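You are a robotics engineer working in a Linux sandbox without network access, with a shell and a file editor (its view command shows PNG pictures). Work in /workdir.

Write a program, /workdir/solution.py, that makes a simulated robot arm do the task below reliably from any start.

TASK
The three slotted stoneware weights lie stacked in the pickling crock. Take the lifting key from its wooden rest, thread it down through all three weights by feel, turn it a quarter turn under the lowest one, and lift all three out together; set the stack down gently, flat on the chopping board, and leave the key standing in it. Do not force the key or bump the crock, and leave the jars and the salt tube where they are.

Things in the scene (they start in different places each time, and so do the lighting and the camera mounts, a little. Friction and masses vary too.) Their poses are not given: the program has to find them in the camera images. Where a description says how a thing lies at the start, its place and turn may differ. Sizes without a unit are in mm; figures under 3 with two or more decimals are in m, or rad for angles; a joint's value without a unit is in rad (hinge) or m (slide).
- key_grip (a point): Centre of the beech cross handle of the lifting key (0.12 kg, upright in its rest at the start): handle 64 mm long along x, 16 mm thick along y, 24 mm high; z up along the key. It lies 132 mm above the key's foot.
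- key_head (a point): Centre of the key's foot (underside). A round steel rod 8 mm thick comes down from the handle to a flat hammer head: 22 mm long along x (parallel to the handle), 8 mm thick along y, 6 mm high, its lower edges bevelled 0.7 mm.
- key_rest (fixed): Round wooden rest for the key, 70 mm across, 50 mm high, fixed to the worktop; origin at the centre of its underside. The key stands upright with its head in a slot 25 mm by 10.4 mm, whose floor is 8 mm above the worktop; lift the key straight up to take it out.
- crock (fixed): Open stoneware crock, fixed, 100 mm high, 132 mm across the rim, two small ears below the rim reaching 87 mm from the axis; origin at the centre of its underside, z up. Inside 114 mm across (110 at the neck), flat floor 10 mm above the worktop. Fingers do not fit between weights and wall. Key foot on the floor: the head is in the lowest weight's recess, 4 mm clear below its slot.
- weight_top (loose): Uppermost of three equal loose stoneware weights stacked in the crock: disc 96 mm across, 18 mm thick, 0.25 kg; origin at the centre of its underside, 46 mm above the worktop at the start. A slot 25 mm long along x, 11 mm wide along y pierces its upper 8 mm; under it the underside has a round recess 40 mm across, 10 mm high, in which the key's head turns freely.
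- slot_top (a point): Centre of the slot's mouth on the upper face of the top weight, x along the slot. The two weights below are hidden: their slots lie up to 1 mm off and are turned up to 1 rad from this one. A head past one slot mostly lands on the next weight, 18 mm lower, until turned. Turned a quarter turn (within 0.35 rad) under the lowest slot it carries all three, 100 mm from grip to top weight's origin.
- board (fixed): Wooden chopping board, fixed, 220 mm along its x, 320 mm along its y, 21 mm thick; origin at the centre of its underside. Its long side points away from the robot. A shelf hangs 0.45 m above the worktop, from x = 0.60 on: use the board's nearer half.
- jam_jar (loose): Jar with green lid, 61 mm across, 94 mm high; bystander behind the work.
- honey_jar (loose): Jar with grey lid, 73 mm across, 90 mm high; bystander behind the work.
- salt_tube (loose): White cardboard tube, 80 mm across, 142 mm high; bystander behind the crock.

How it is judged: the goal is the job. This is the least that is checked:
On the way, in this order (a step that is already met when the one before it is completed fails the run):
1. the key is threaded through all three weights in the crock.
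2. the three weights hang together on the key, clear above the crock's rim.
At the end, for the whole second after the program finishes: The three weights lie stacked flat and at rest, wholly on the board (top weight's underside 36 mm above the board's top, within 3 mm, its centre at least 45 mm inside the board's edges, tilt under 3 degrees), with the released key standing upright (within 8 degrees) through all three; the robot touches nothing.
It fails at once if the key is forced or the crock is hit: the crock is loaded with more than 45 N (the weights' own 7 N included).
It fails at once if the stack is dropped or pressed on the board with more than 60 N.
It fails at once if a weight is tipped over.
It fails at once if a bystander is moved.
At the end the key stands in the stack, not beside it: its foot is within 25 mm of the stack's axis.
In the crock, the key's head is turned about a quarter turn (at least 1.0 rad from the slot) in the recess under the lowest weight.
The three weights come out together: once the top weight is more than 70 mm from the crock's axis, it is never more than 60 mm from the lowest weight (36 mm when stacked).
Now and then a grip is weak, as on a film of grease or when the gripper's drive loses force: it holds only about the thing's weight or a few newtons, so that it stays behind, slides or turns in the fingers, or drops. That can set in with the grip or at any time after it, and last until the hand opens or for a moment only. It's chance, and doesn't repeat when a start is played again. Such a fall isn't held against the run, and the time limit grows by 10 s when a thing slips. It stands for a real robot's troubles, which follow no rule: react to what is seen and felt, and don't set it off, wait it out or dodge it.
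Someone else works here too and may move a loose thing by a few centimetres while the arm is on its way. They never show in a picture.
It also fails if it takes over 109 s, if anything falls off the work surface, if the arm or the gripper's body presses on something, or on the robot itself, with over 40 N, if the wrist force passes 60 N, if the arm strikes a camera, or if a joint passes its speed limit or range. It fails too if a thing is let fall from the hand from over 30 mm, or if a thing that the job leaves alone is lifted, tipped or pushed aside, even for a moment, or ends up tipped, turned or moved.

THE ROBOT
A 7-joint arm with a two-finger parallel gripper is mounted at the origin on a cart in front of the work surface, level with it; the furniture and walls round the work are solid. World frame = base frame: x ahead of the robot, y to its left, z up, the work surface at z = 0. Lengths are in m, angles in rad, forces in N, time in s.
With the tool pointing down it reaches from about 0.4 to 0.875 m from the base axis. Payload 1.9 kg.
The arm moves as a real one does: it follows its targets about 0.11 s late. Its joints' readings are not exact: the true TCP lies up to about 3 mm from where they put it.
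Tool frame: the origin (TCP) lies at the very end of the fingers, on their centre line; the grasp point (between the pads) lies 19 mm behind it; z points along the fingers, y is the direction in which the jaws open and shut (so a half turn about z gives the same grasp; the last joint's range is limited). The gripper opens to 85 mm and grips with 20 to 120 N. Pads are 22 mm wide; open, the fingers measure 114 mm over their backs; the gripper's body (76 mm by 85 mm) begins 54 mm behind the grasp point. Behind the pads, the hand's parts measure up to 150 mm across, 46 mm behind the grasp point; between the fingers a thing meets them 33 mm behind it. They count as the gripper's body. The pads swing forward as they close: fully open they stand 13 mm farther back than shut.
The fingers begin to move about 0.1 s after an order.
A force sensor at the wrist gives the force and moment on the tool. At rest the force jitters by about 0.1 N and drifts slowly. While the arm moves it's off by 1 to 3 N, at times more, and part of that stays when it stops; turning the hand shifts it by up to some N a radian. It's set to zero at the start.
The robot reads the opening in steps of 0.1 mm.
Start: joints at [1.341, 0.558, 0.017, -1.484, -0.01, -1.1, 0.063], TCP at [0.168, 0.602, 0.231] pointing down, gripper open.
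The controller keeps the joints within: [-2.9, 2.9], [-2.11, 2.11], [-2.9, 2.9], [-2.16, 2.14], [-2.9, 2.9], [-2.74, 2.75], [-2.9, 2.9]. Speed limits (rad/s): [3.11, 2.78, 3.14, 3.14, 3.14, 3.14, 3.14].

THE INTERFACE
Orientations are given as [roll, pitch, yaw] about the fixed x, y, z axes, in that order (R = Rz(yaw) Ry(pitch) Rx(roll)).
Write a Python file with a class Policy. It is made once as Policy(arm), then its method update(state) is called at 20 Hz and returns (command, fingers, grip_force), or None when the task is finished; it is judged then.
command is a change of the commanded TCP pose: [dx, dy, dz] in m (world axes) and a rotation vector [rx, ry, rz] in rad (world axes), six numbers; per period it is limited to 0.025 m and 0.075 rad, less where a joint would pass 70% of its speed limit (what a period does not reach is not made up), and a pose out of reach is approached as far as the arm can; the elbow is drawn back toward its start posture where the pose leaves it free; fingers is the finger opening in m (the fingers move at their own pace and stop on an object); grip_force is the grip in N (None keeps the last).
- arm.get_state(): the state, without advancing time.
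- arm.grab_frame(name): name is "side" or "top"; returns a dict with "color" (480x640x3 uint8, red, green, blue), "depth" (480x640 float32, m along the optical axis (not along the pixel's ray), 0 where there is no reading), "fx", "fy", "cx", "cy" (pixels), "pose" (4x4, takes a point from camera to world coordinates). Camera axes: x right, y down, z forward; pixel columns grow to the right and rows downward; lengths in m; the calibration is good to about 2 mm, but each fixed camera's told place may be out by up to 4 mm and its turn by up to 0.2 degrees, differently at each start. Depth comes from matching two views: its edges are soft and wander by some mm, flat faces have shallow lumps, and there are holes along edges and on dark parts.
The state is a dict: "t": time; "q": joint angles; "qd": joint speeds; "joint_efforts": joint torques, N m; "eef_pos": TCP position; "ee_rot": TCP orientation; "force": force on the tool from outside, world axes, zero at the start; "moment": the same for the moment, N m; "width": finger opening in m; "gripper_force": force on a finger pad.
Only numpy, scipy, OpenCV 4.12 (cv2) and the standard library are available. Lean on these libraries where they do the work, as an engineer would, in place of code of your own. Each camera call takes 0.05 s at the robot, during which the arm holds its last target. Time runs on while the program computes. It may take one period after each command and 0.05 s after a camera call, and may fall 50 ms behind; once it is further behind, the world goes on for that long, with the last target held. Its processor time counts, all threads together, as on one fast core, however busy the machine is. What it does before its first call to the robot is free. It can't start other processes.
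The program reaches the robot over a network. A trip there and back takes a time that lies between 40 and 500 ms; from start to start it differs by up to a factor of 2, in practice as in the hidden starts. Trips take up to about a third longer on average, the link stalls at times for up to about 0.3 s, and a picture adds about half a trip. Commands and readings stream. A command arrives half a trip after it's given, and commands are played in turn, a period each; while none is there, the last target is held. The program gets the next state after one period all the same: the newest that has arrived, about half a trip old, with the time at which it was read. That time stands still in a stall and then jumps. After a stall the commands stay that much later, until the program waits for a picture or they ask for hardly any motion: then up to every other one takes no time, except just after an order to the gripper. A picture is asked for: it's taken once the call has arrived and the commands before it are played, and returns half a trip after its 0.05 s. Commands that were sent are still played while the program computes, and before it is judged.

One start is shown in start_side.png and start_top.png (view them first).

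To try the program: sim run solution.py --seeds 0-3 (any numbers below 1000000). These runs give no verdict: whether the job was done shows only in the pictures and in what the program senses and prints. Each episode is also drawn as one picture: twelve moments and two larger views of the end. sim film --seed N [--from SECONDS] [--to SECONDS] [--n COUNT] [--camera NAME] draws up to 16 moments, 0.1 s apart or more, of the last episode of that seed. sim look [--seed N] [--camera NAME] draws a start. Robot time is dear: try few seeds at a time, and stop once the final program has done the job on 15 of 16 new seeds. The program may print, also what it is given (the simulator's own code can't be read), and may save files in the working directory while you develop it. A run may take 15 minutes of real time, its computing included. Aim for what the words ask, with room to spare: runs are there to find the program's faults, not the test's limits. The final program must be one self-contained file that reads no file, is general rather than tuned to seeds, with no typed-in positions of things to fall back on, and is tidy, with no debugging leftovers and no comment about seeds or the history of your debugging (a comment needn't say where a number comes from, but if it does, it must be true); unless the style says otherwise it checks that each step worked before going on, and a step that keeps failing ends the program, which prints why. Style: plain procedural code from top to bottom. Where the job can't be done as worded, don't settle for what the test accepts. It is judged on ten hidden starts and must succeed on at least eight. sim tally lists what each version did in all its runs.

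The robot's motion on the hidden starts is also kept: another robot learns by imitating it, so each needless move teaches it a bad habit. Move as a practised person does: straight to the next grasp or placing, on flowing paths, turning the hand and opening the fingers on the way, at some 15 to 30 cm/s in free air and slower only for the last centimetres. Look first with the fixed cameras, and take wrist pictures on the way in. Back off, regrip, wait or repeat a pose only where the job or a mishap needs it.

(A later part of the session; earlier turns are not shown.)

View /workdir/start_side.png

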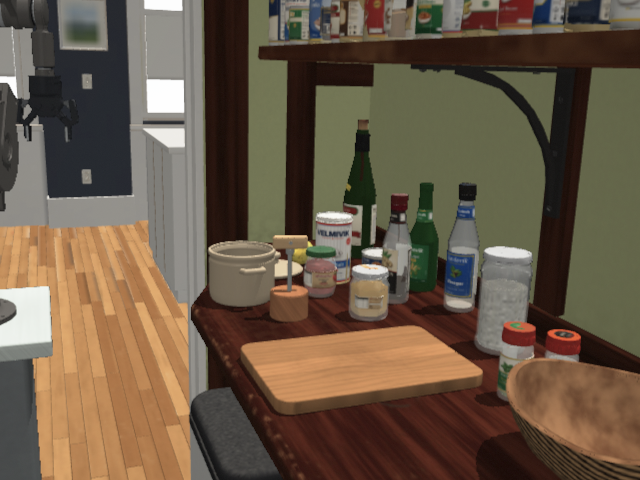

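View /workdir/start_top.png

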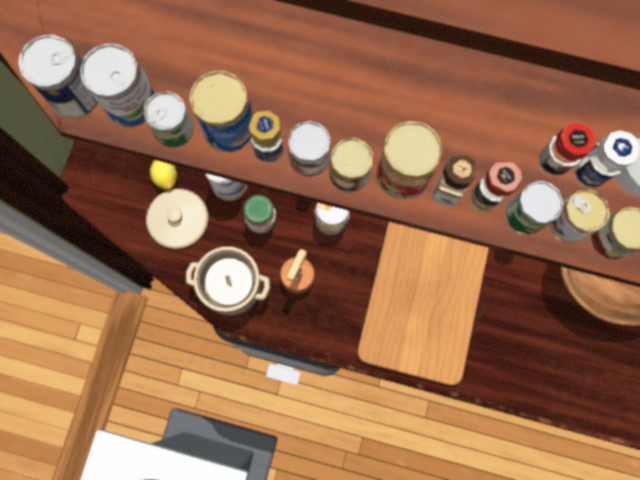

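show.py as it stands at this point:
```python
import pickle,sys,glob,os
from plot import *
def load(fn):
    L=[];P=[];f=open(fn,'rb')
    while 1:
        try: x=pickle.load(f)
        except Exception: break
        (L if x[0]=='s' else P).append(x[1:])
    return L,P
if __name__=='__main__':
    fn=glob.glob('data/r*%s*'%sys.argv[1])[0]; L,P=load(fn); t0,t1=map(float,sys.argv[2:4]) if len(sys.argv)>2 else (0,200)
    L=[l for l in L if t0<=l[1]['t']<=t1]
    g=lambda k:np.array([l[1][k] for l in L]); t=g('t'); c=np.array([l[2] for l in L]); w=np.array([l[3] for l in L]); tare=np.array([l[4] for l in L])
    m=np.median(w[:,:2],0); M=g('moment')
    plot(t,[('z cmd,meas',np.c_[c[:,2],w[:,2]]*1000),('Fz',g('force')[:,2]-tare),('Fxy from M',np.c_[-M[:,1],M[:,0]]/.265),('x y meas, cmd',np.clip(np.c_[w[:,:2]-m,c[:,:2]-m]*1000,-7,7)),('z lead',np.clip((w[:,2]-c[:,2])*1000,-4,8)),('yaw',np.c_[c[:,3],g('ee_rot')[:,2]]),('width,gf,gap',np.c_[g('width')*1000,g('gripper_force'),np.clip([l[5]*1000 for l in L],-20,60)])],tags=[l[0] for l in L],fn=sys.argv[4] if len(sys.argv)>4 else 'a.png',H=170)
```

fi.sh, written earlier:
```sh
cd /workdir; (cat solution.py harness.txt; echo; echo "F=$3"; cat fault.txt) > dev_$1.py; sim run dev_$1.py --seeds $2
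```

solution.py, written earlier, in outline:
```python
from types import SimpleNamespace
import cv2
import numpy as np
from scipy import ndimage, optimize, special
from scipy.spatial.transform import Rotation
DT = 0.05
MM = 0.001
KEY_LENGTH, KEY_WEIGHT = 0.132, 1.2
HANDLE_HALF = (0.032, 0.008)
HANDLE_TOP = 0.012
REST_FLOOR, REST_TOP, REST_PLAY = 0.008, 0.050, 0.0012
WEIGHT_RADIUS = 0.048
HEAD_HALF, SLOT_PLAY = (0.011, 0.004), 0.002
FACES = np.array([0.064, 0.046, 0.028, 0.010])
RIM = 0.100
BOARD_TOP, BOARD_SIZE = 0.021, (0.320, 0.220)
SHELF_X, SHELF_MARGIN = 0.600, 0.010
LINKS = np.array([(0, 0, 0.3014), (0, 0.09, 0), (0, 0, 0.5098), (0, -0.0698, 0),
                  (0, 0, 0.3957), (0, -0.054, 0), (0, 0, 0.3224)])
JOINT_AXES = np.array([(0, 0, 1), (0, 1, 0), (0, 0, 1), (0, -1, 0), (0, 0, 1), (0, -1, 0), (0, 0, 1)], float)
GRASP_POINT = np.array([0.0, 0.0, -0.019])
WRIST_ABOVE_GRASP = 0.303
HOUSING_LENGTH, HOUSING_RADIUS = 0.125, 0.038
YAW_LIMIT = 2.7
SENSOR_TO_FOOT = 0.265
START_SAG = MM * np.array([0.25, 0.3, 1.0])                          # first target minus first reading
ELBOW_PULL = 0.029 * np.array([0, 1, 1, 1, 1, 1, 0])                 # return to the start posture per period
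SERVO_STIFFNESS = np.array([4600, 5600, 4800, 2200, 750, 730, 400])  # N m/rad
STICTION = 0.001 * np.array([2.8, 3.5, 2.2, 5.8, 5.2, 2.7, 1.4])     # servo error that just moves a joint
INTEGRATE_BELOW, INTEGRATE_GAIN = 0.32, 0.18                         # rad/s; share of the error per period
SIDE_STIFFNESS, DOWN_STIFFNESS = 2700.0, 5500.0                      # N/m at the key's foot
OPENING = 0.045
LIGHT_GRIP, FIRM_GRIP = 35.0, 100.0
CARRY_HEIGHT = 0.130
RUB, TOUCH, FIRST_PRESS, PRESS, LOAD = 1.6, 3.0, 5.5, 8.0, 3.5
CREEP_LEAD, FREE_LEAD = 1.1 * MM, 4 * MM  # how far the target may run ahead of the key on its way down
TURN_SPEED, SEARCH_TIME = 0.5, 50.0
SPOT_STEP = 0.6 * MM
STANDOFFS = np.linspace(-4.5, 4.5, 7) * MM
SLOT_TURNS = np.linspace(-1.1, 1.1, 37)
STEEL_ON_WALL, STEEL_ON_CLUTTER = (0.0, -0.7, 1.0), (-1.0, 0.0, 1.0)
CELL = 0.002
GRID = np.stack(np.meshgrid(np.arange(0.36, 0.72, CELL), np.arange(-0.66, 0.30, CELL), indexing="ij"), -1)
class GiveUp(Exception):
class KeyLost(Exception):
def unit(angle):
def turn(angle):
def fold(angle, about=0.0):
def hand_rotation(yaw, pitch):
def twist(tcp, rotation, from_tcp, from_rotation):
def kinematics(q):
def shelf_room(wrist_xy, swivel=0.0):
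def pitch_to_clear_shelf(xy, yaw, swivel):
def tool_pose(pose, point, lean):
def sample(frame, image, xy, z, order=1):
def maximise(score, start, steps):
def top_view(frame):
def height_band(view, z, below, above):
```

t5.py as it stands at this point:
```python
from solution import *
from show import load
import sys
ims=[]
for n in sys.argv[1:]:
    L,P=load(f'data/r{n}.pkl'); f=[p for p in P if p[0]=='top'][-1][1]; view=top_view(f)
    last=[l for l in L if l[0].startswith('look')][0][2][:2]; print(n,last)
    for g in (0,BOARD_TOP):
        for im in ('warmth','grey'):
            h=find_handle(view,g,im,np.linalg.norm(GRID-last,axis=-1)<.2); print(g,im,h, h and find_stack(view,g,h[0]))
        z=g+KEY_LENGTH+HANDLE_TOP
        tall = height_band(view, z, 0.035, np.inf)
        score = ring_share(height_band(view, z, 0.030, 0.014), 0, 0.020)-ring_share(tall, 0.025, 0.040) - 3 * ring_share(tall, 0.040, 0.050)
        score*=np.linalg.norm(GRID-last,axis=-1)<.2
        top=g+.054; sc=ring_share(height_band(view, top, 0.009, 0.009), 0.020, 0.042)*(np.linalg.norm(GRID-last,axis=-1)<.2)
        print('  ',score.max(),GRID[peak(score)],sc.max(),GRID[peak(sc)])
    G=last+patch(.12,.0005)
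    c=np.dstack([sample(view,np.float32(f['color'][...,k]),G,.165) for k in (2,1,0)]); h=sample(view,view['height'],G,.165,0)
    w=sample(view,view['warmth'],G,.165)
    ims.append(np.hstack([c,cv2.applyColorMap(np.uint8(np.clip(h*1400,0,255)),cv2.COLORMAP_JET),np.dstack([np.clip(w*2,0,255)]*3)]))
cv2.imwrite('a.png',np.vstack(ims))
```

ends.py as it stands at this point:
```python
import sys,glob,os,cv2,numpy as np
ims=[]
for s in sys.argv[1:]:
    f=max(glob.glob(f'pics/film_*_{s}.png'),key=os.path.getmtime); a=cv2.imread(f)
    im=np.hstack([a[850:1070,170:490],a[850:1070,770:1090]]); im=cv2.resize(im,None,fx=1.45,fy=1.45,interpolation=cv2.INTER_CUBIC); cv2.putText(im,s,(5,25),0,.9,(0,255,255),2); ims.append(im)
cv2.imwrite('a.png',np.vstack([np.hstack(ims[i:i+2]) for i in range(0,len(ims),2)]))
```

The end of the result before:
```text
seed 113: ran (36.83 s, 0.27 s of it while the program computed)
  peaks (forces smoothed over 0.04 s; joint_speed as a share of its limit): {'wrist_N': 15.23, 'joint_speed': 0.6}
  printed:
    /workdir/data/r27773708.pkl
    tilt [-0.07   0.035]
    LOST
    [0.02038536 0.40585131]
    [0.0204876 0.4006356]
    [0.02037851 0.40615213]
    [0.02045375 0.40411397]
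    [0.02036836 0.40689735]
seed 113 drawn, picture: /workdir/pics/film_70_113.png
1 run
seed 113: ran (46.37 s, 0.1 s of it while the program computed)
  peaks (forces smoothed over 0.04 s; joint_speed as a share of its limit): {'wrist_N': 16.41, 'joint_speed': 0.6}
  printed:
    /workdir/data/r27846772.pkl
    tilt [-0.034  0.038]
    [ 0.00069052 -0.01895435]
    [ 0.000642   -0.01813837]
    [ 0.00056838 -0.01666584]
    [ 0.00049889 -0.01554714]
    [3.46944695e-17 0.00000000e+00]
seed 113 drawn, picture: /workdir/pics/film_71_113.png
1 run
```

```bash
cd /workdir && bash fi.sh c 103 "dict(phase='lock_key',when=lambda r:True,dur=60,width=.016,grease=True,out=.028)"; md5sum solution.py; sim run solution.py --seeds 120-124; python3 ends.py 103 120 121 122 123 124
```

View /workdir/a.png

```text
seed 103: ran (54.78 s, 0.29 s of it while the program computed)
  peaks (forces smoothed over 0.04 s; joint_speed as a share of its limit): {'wrist_N': 17.18, 'joint_speed': 0.36}
  printed:
    /workdir/data/r27933038.pkl
    FAULT on 33.6
    The weights do not come along.
    Taking the key anew.
    FAULT off 38.0917
seed 103 drawn, picture: /workdir/pics/film_72_103.png
1 run
f15c7f153dfa426c1803cc0473b1481c  solution.py
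seed 120: ran (35.75 s, 0.07 s of it while the program computed)
  peaks (forces smoothed over 0.04 s; joint_speed as a share of its limit): {'wrist_N': 13.54, 'joint_speed': 0.45}
seed 121: ran (34.59 s, 0.1 s of it while the program computed)
  peaks (forces smoothed over 0.04 s; joint_speed as a share of its limit): {'wrist_N': 12.06, 'joint_speed': 0.32}
seed 122: ran (30.9 s, 0.16 s of it while the program computed)
  peaks (forces smoothed over 0.04 s; joint_speed as a share of its limit): {'wrist_N': 11.33, 'joint_speed': 0.33}
seed 123: ran (44.43 s, 0.18 s of it while the program computed)
  peaks (forces smoothed over 0.04 s; joint_speed as a share of its limit): {'wrist_N': 25.61, 'joint_speed': 0.32}
  printed:
    Looking for the key: it slid out of the fingers.
seed 124: ran (39.61 s, 0.14 s of it while the program computed)
  peaks (forces smoothed over 0.04 s; joint_speed as a share of its limit): {'wrist_N': 21.84, 'joint_speed': 0.34}
seed 120 drawn, picture: /workdir/pics/film_77_120.png
seed 121 drawn, picture: /workdir/pics/film_77_121.png
seed 122 drawn, picture: /workdir/pics/film_77_122.png
seed 123 drawn, picture: /workdir/pics/film_77_123.png
seed 124 drawn, picture: /workdir/pics/film_77_124.png
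5 run
```

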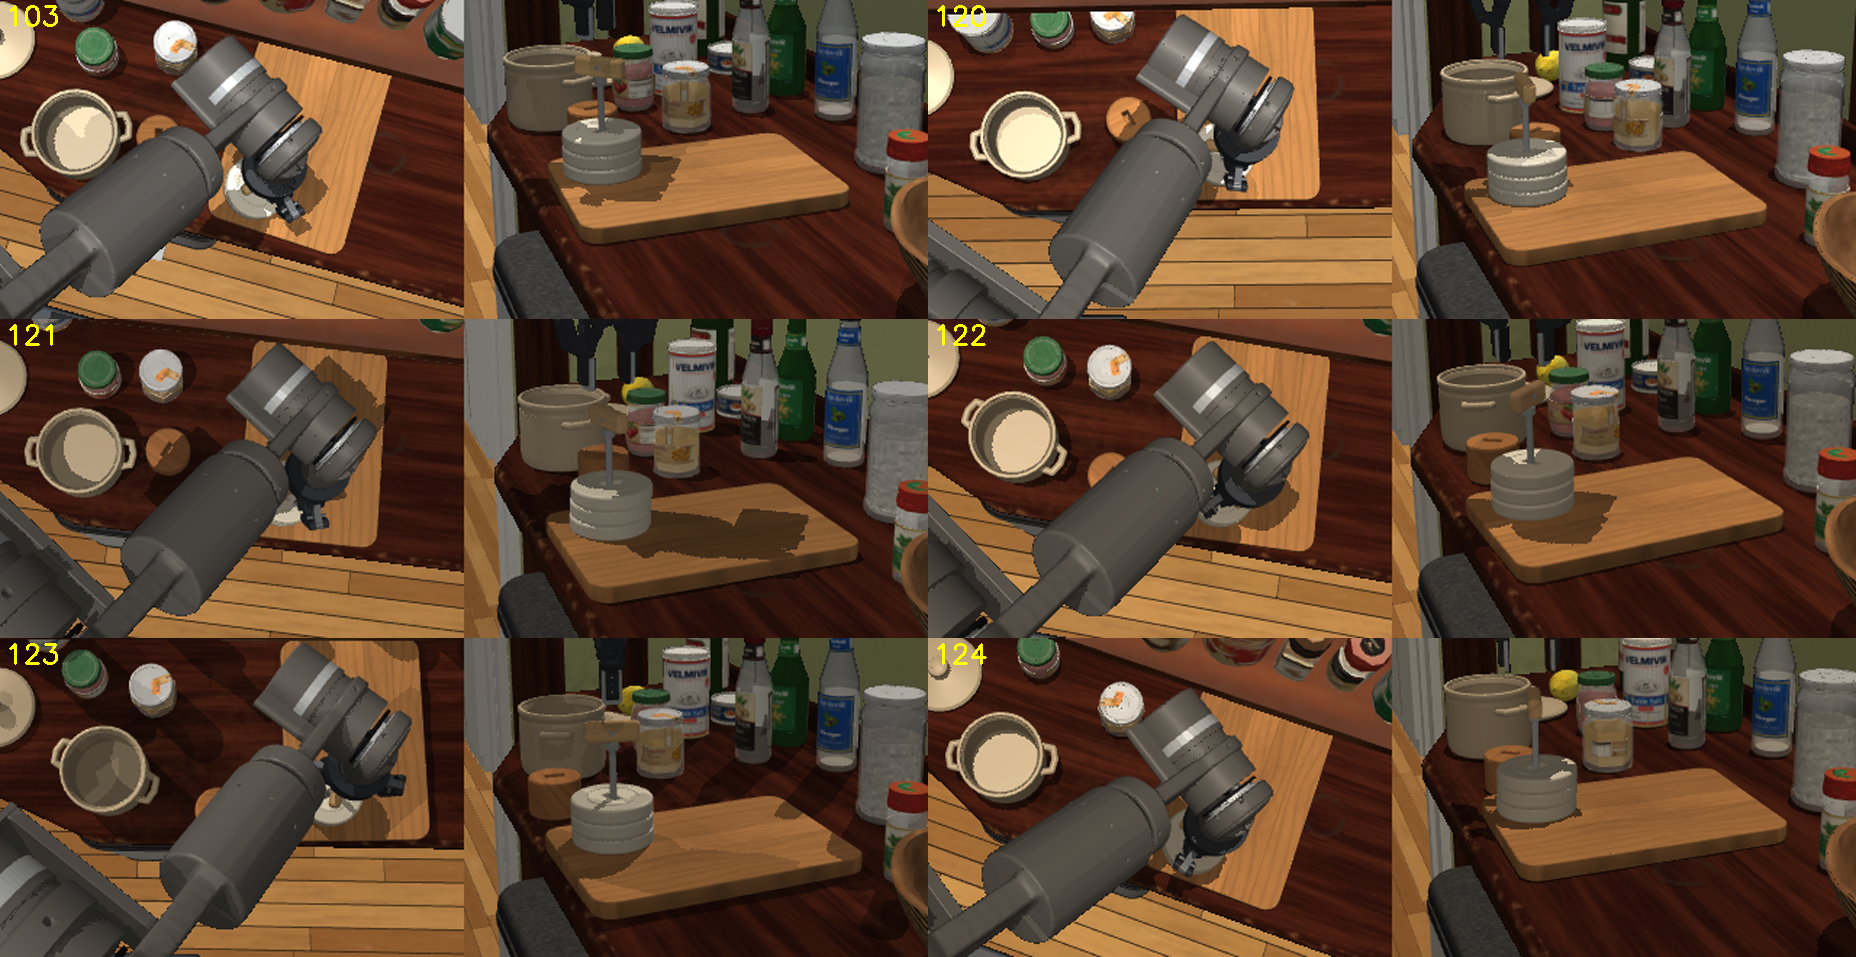

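```bash
cd /workdir && sim run solution.py --seeds 125-130; python3 ends.py 125 126 127 128 129 130
```

View /workdir/a.png

View /workdir/pics/film_77_123.png

```text
seed 125: ran (31.22 s, 0.05 s of it while the program computed)
  peaks (forces smoothed over 0.04 s; joint_speed as a share of its limit): {'wrist_N': 14.93, 'joint_speed': 0.32}
seed 126: ran (46.01 s, 0.17 s of it while the program computed)
  peaks (forces smoothed over 0.04 s; joint_speed as a share of its limit): {'wrist_N': 13.89, 'joint_speed': 0.46}
  printed:
    Looking for the key: it slid out of the fingers.
seed 127: ran (34.33 s, 0.07 s of it while the program computed)
  peaks (forces smoothed over 0.04 s; joint_speed as a share of its limit): {'wrist_N': 15.01, 'joint_speed': 0.42}
seed 128: ran (34.18 s, 0.12 s of it while the program computed)
  peaks (forces smoothed over 0.04 s; joint_speed as a share of its limit): {'wrist_N': 13.04, 'joint_speed': 0.34}
seed 129: ran (32.54 s, 0.07 s of it while the program computed)
  peaks (forces smoothed over 0.04 s; joint_speed as a share of its limit): {'wrist_N': 16.51, 'joint_speed': 0.32}
seed 130: ran (38.6 s, 0.32 s of it while the program computed)
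  peaks (forces smoothed over 0.04 s; joint_speed as a share of its limit): {'wrist_N': 9.93, 'joint_speed': 0.37}
  printed:
    Looking for the key: it slid out of the fingers.
seed 125 drawn, picture: /workdir/pics/film_83_125.png
seed 126 drawn, picture: /workdir/pics/film_83_126.png
seed 127 drawn, picture: /workdir/pics/film_83_127.png
seed 128 drawn, picture: /workdir/pics/film_83_128.png
seed 129 drawn, picture: /workdir/pics/film_83_129.png
seed 130 drawn, picture: /workdir/pics/film_83_130.png
6 run
```

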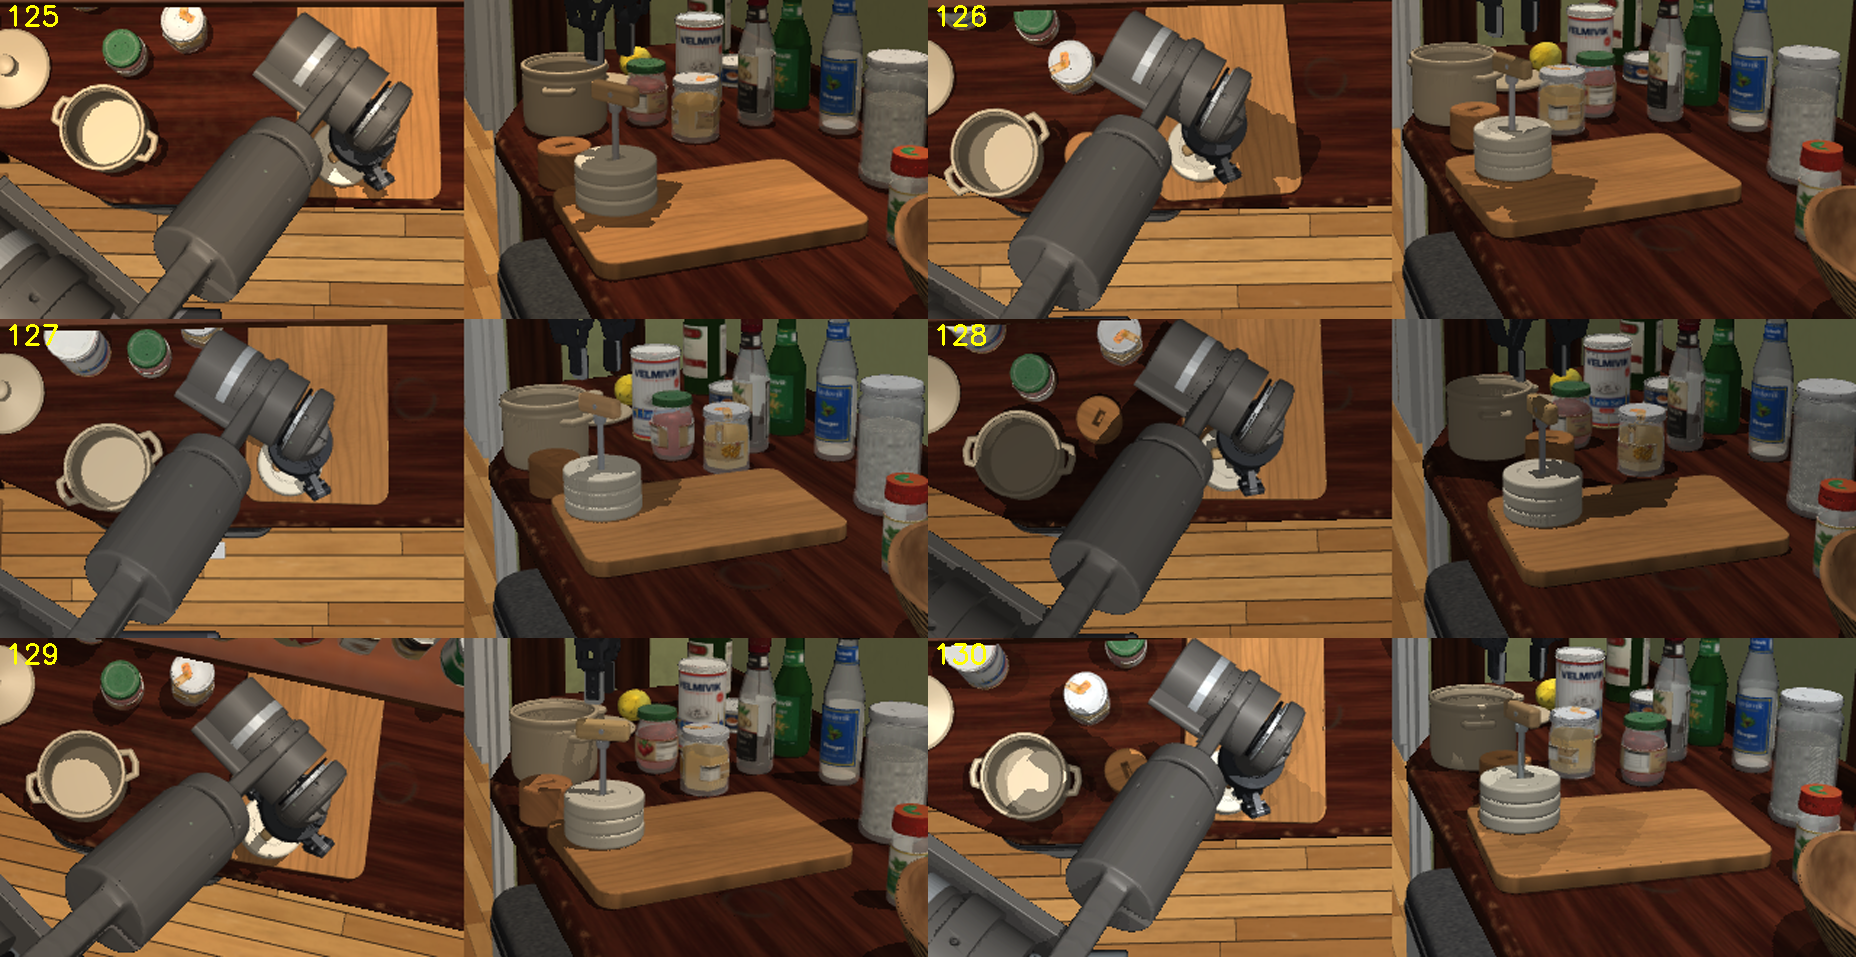

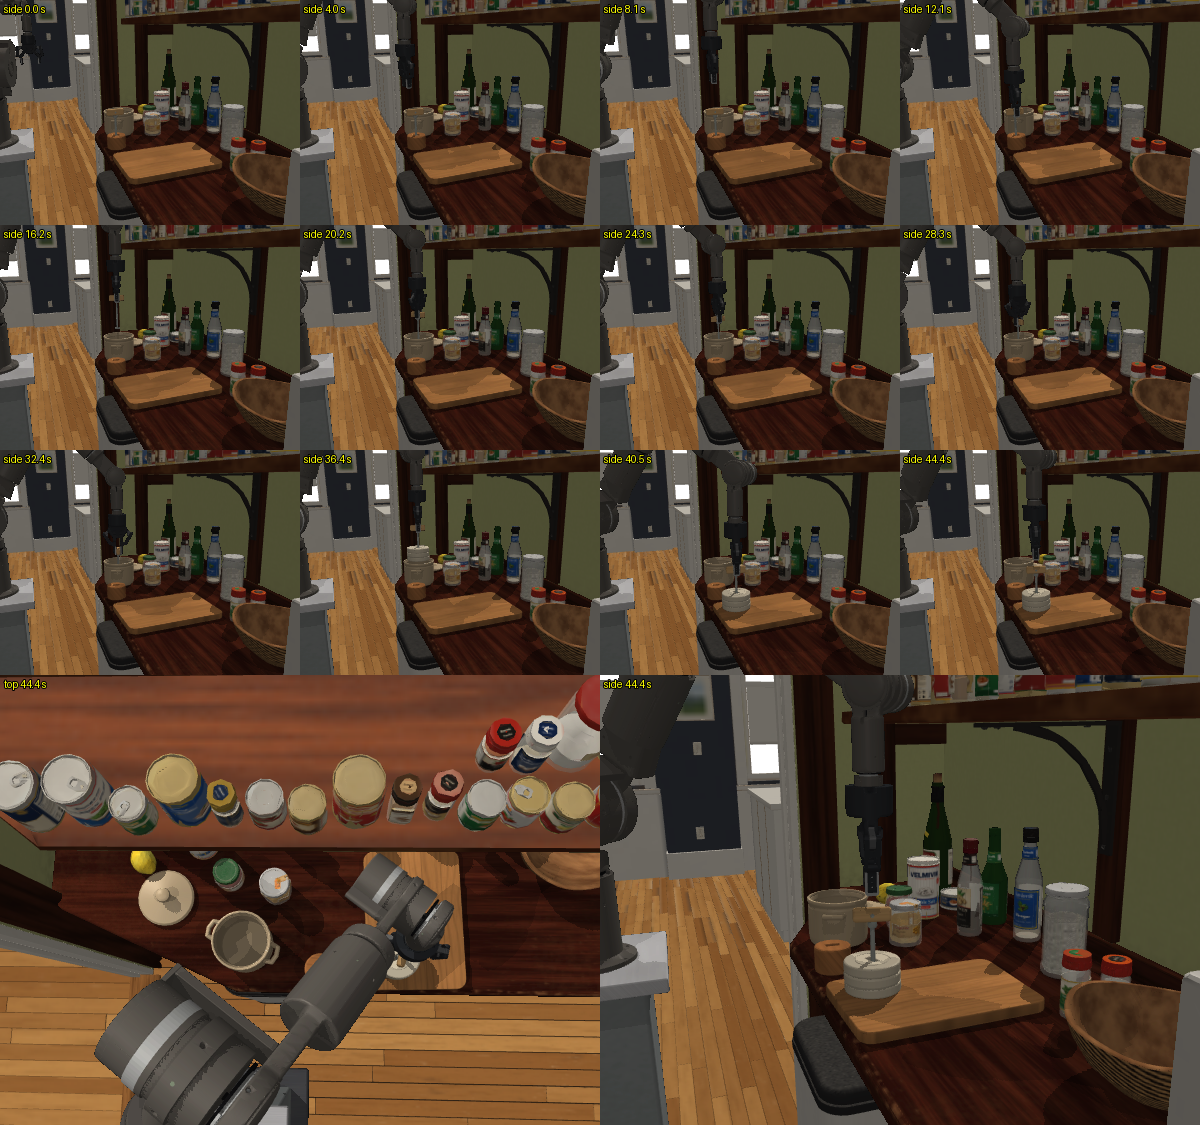

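```bash
cd /workdir && sim run solution.py --seeds 131-135; python3 ends.py 130 131 132 133 134 135; for s in 126 130; do sim film --seed $s --from 5.5 --to 14 --n 8; done; python3 -c "
import cv2,glob,os,numpy as np
cv2.imwrite('b.png',np.vstack([cv2.imread(max(glob.glob(f'pics/part_*_{s}.png'),key=os.path.getmtime)) for s in (126,130)]))"; md5sum solution.py; sim tally | tail -40; grep -nE "DEV|seed|open\(|print\(" solution.py
```

View /workdir/a.png

View /workdir/b.png

```text
seed 131: ran (40.09 s, 0.18 s of it while the program computed)
  peaks (forces smoothed over 0.04 s; joint_speed as a share of its limit): {'wrist_N': 11.57, 'joint_speed': 0.33}
  printed:
    Looking for the key: it slid out of the fingers.
seed 132: ran (50.18 s)
  peaks (forces smoothed over 0.04 s; joint_speed as a share of its limit): {'wrist_N': 19.15, 'joint_speed': 0.35}
seed 133: ran (32.0 s, 0.07 s of it while the program computed)
  peaks (forces smoothed over 0.04 s; joint_speed as a share of its limit): {'wrist_N': 17.35, 'joint_speed': 0.33}
seed 134: ran (34.73 s, 0.11 s of it while the program computed)
  peaks (forces smoothed over 0.04 s; joint_speed as a share of its limit): {'wrist_N': 22.12, 'joint_speed': 0.34}
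seed 135: ran (37.81 s, 0.07 s of it while the program computed)
  peaks (forces smoothed over 0.04 s; joint_speed as a share of its limit): {'wrist_N': 18.86, 'joint_speed': 0.36}
seed 131 drawn, picture: /workdir/pics/film_88_131.png
seed 132 drawn, picture: /workdir/pics/film_88_132.png
seed 133 drawn, picture: /workdir/pics/film_88_133.png
seed 134 drawn, picture: /workdir/pics/film_88_134.png
seed 135 drawn, picture: /workdir/pics/film_88_135.png
5 run
picture: /workdir/pics/part_4_126.png
picture: /workdir/pics/part_5_130.png
f15c7f153dfa426c1803cc0473b1481c  solution.py
versions 1-26: 50 runs
version 27, dev_j.py: 1 runs, on seeds 29; peak wrist force 14 N, highest fall 1 mm, largest shift of a thing to be left alone 270 mm
version 28, dev_b.py: 1 runs, on seeds 30; peak wrist force 18 N, highest fall 1 mm, largest shift of a thing to be left alone 357 mm
version 29, solution.py: 6 runs, on seeds 100-105; peak wrist force 29 N, highest fall 1 mm, largest shift of a thing to be left alone 329 mm
version 30, dev.py: 1 runs, on seeds 103; peak wrist force 19 N, highest fall 1 mm, largest shift of a thing to be left alone 284 mm
version 31, dev.py: 1 runs, on seeds 103; peak wrist force 23 N, highest fall 1 mm, largest shift of a thing to be left alone 283 mm
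version 32, dev_b.py: 1 runs, on seeds 20; peak wrist force 17 N, highest fall 1 mm, largest shift of a thing to be left alone 279 mm
version 33, solution.py: 6 runs, on seeds 103,110-114; peak wrist force 41 N, highest fall 1 mm, largest shift of a thing to be left alone 342 mm
version 34, dev.py: 2 runs, on seeds 103,113; peak wrist force 25 N, highest fall 1 mm, largest shift of a thing to be left alone 301 mm
version 35, dev_old.py: 1 runs, on seeds 113; peak wrist force 15 N, highest fall 1 mm, largest shift of a thing to be left alone 302 mm
version 36, dev.py: 1 runs, on seeds 113; peak wrist force 16 N, highest fall 1 mm, largest shift of a thing to be left alone 300 mm
version 37, dev_c.py: 1 runs, on seeds 103; peak wrist force 17 N, highest fall 1 mm, largest shift of a thing to be left alone 283 mm
version 38, solution.py as it stands: 16 runs, on seeds 120-135; peak wrist force 26 N, highest fall 1 mm, largest shift of a thing to be left alone 363 mm
609:        print("The grip lapsed: measuring the key anew.")
744:    print("Taking the key anew.")
759:    print("The grip is not holding: renewing it.")
831:        print("The weights do not come along.")
930:            print(f"Looking for the key: {reason}.")
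955:            print(f"Stopped: {reason}.")
```

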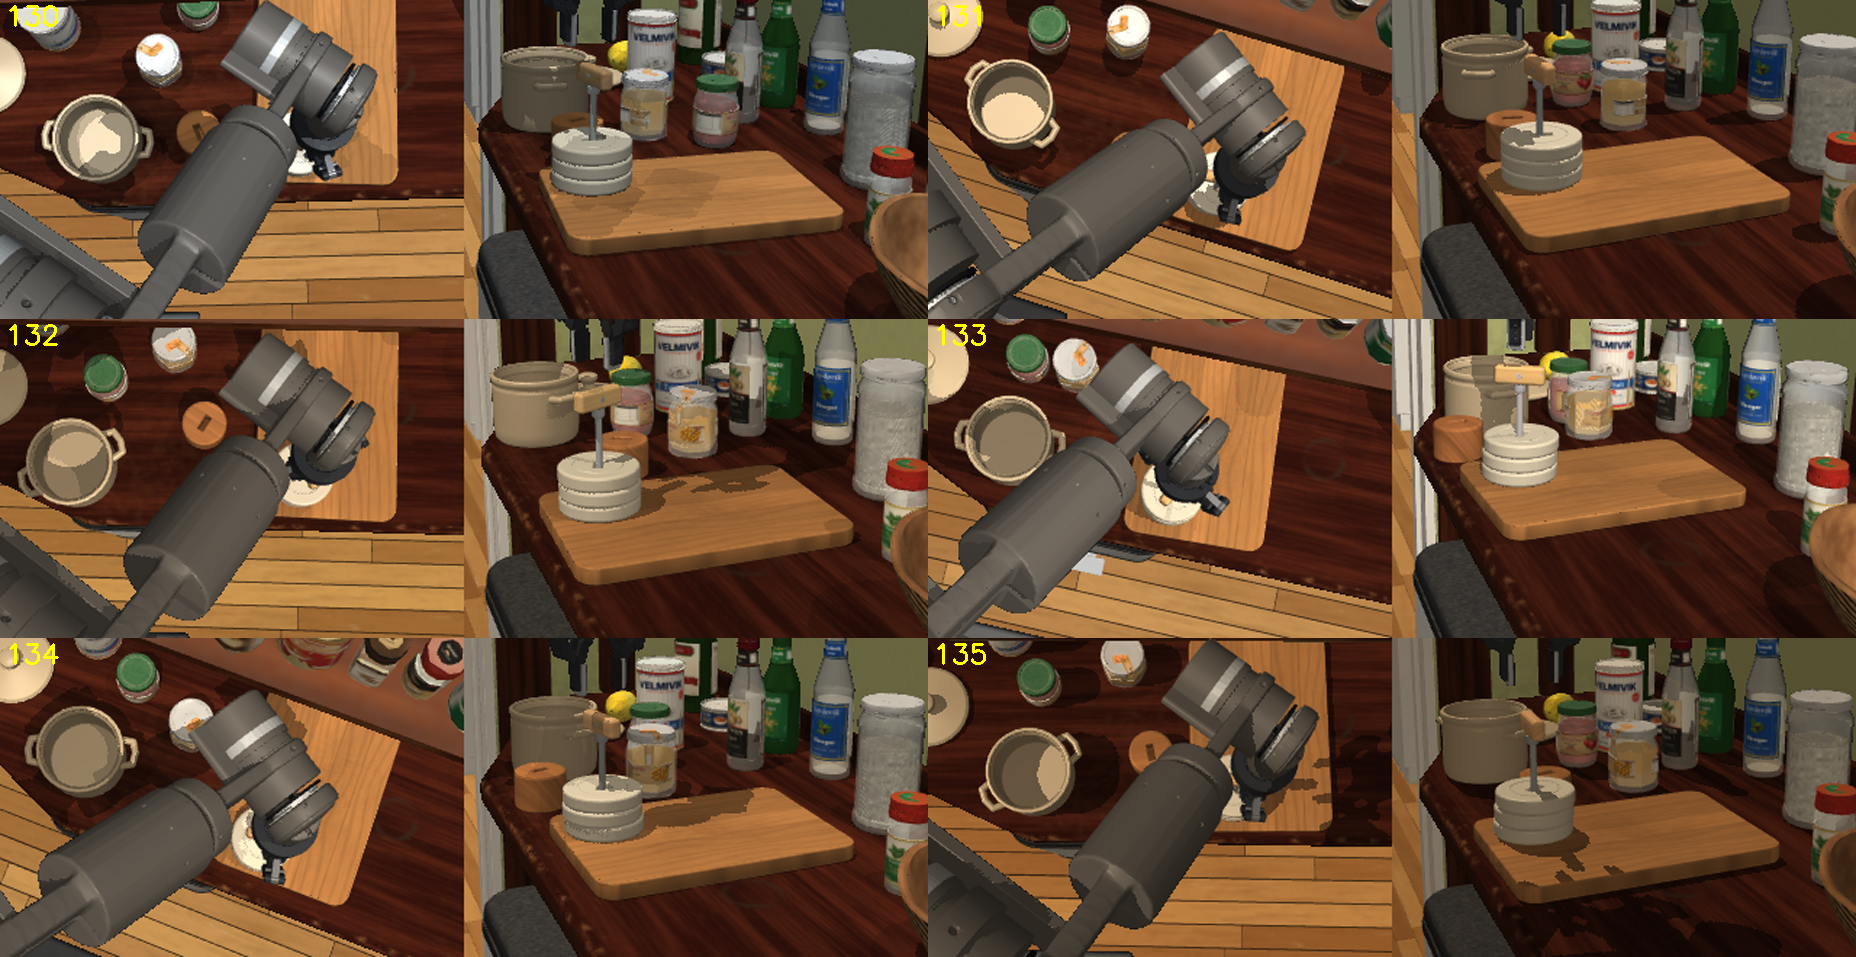

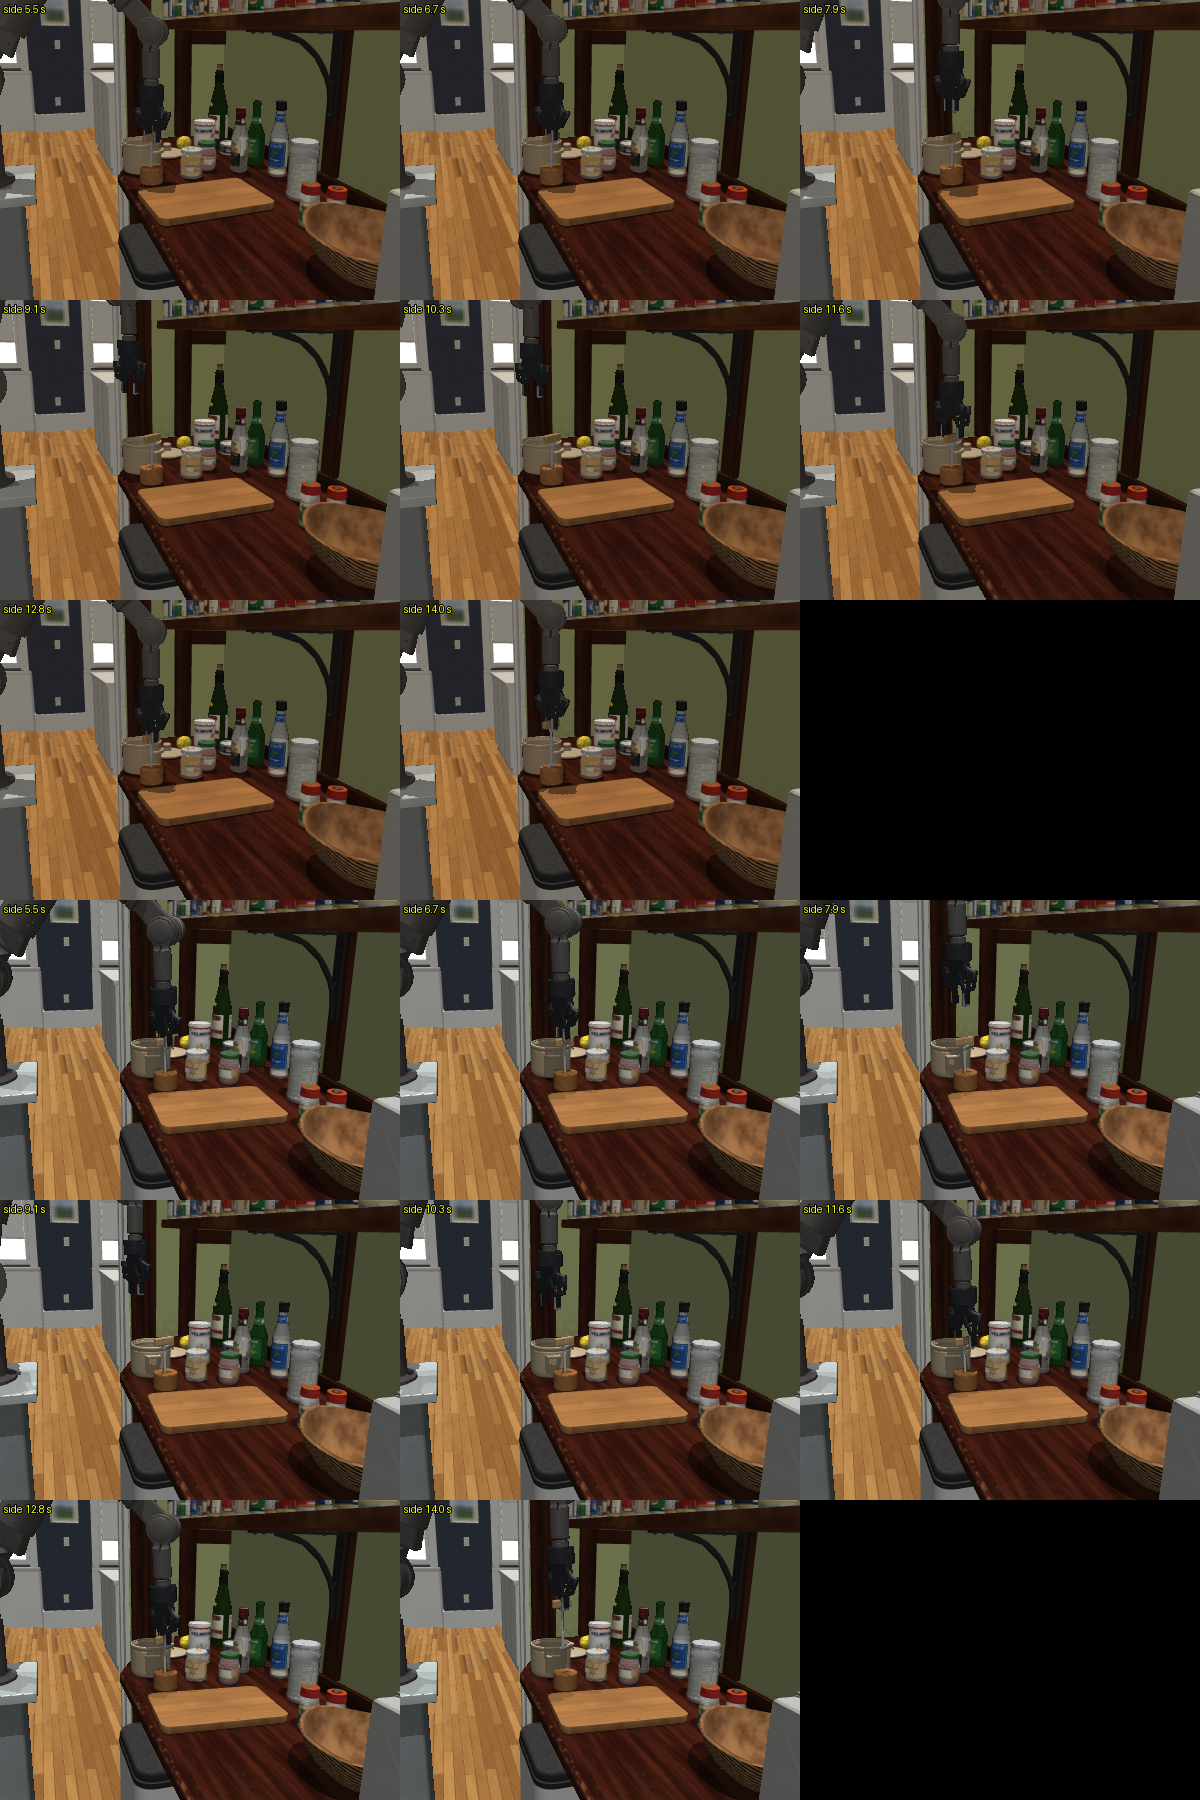

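```bash
cd /workdir && python3 - <<'E'
from solution import *
from show import load
for n,t in (('24970942',270),('25024514',357),('26248712',284),('26722766',279),('27846772',300),('27933038',283)):
    L,P=load(f'data/r{n}.pkl'); a=[l for l in L if 'lock' in l[0]][-1][3]; b=[l for l in L if l[0].startswith('set_dow')][-1][3]
    print(n,'tally',t,'stack travel %.0f'%(1000*np.linalg.norm(a-b)))
import glob,os
rows=[]
for s in range(120,136):
    a=cv2.imread(max(glob.glob(f'pics/film_*_{s}.png'),key=os.path.getmtime))
    c=np.hstack([a[70:150,120:270],a[520:600,1020:1170]]); c=cv2.resize(c,None,fx=1.55,fy=1.55,interpolation=cv2.INTER_CUBIC); cv2.putText(c,str(s),(3,14),0,.5,(0,255,255)); rows.append(c)
cv2.imwrite('a.png',np.vstack([np.hstack(rows[i:i+4]) for i in range(0,16,4)]))
E
sim film --seed 131 --from 5.5 --to 14 --n 6 | awk '{print $2}' | xargs -I{} cp {} b.png
```

View /workdir/a.png

View /workdir/b.png

```text
24970942 tally 270 stack travel 273
25024514 tally 357 stack travel 359
26248712 tally 284 stack travel 285
26722766 tally 279 stack travel 279
27846772 tally 300 stack travel 300
27933038 tally 283 stack travel 286
```

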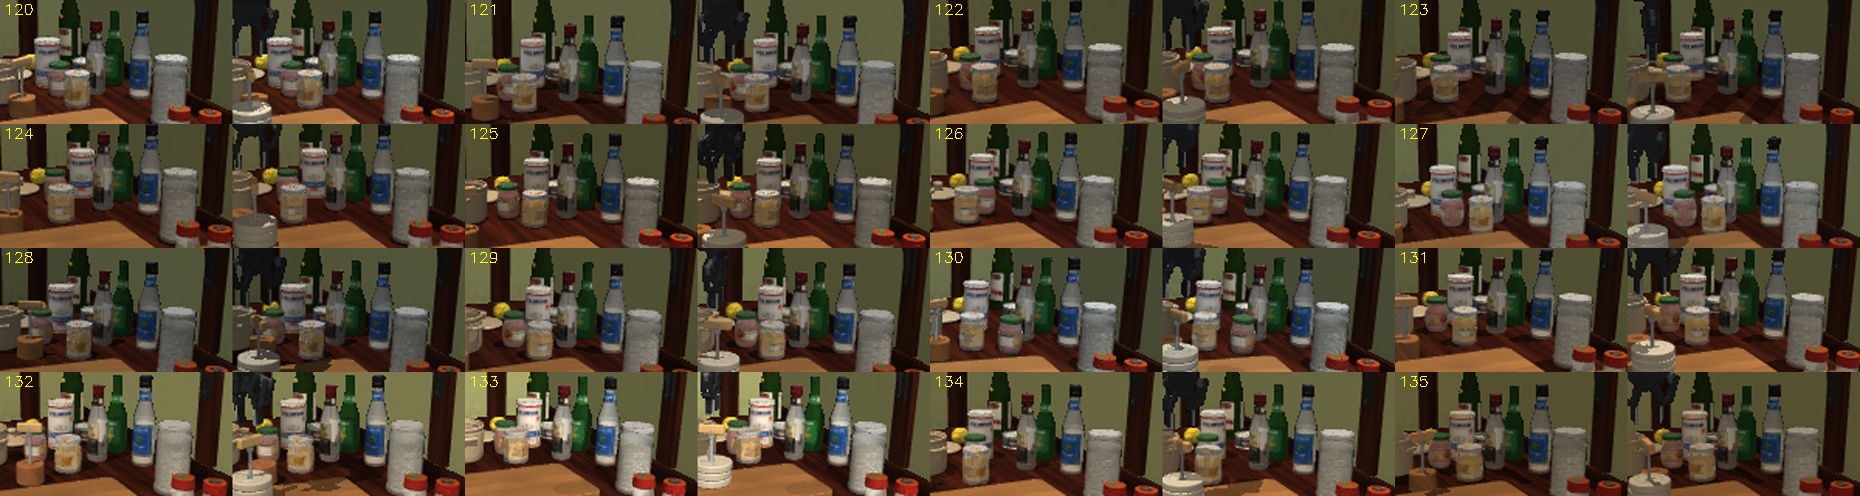

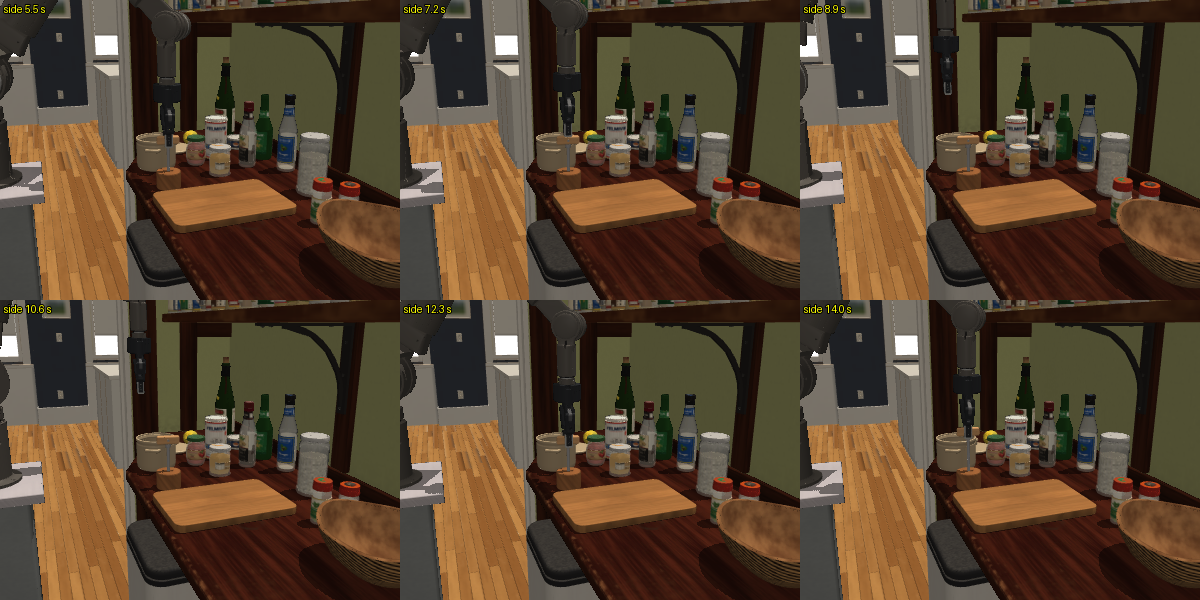

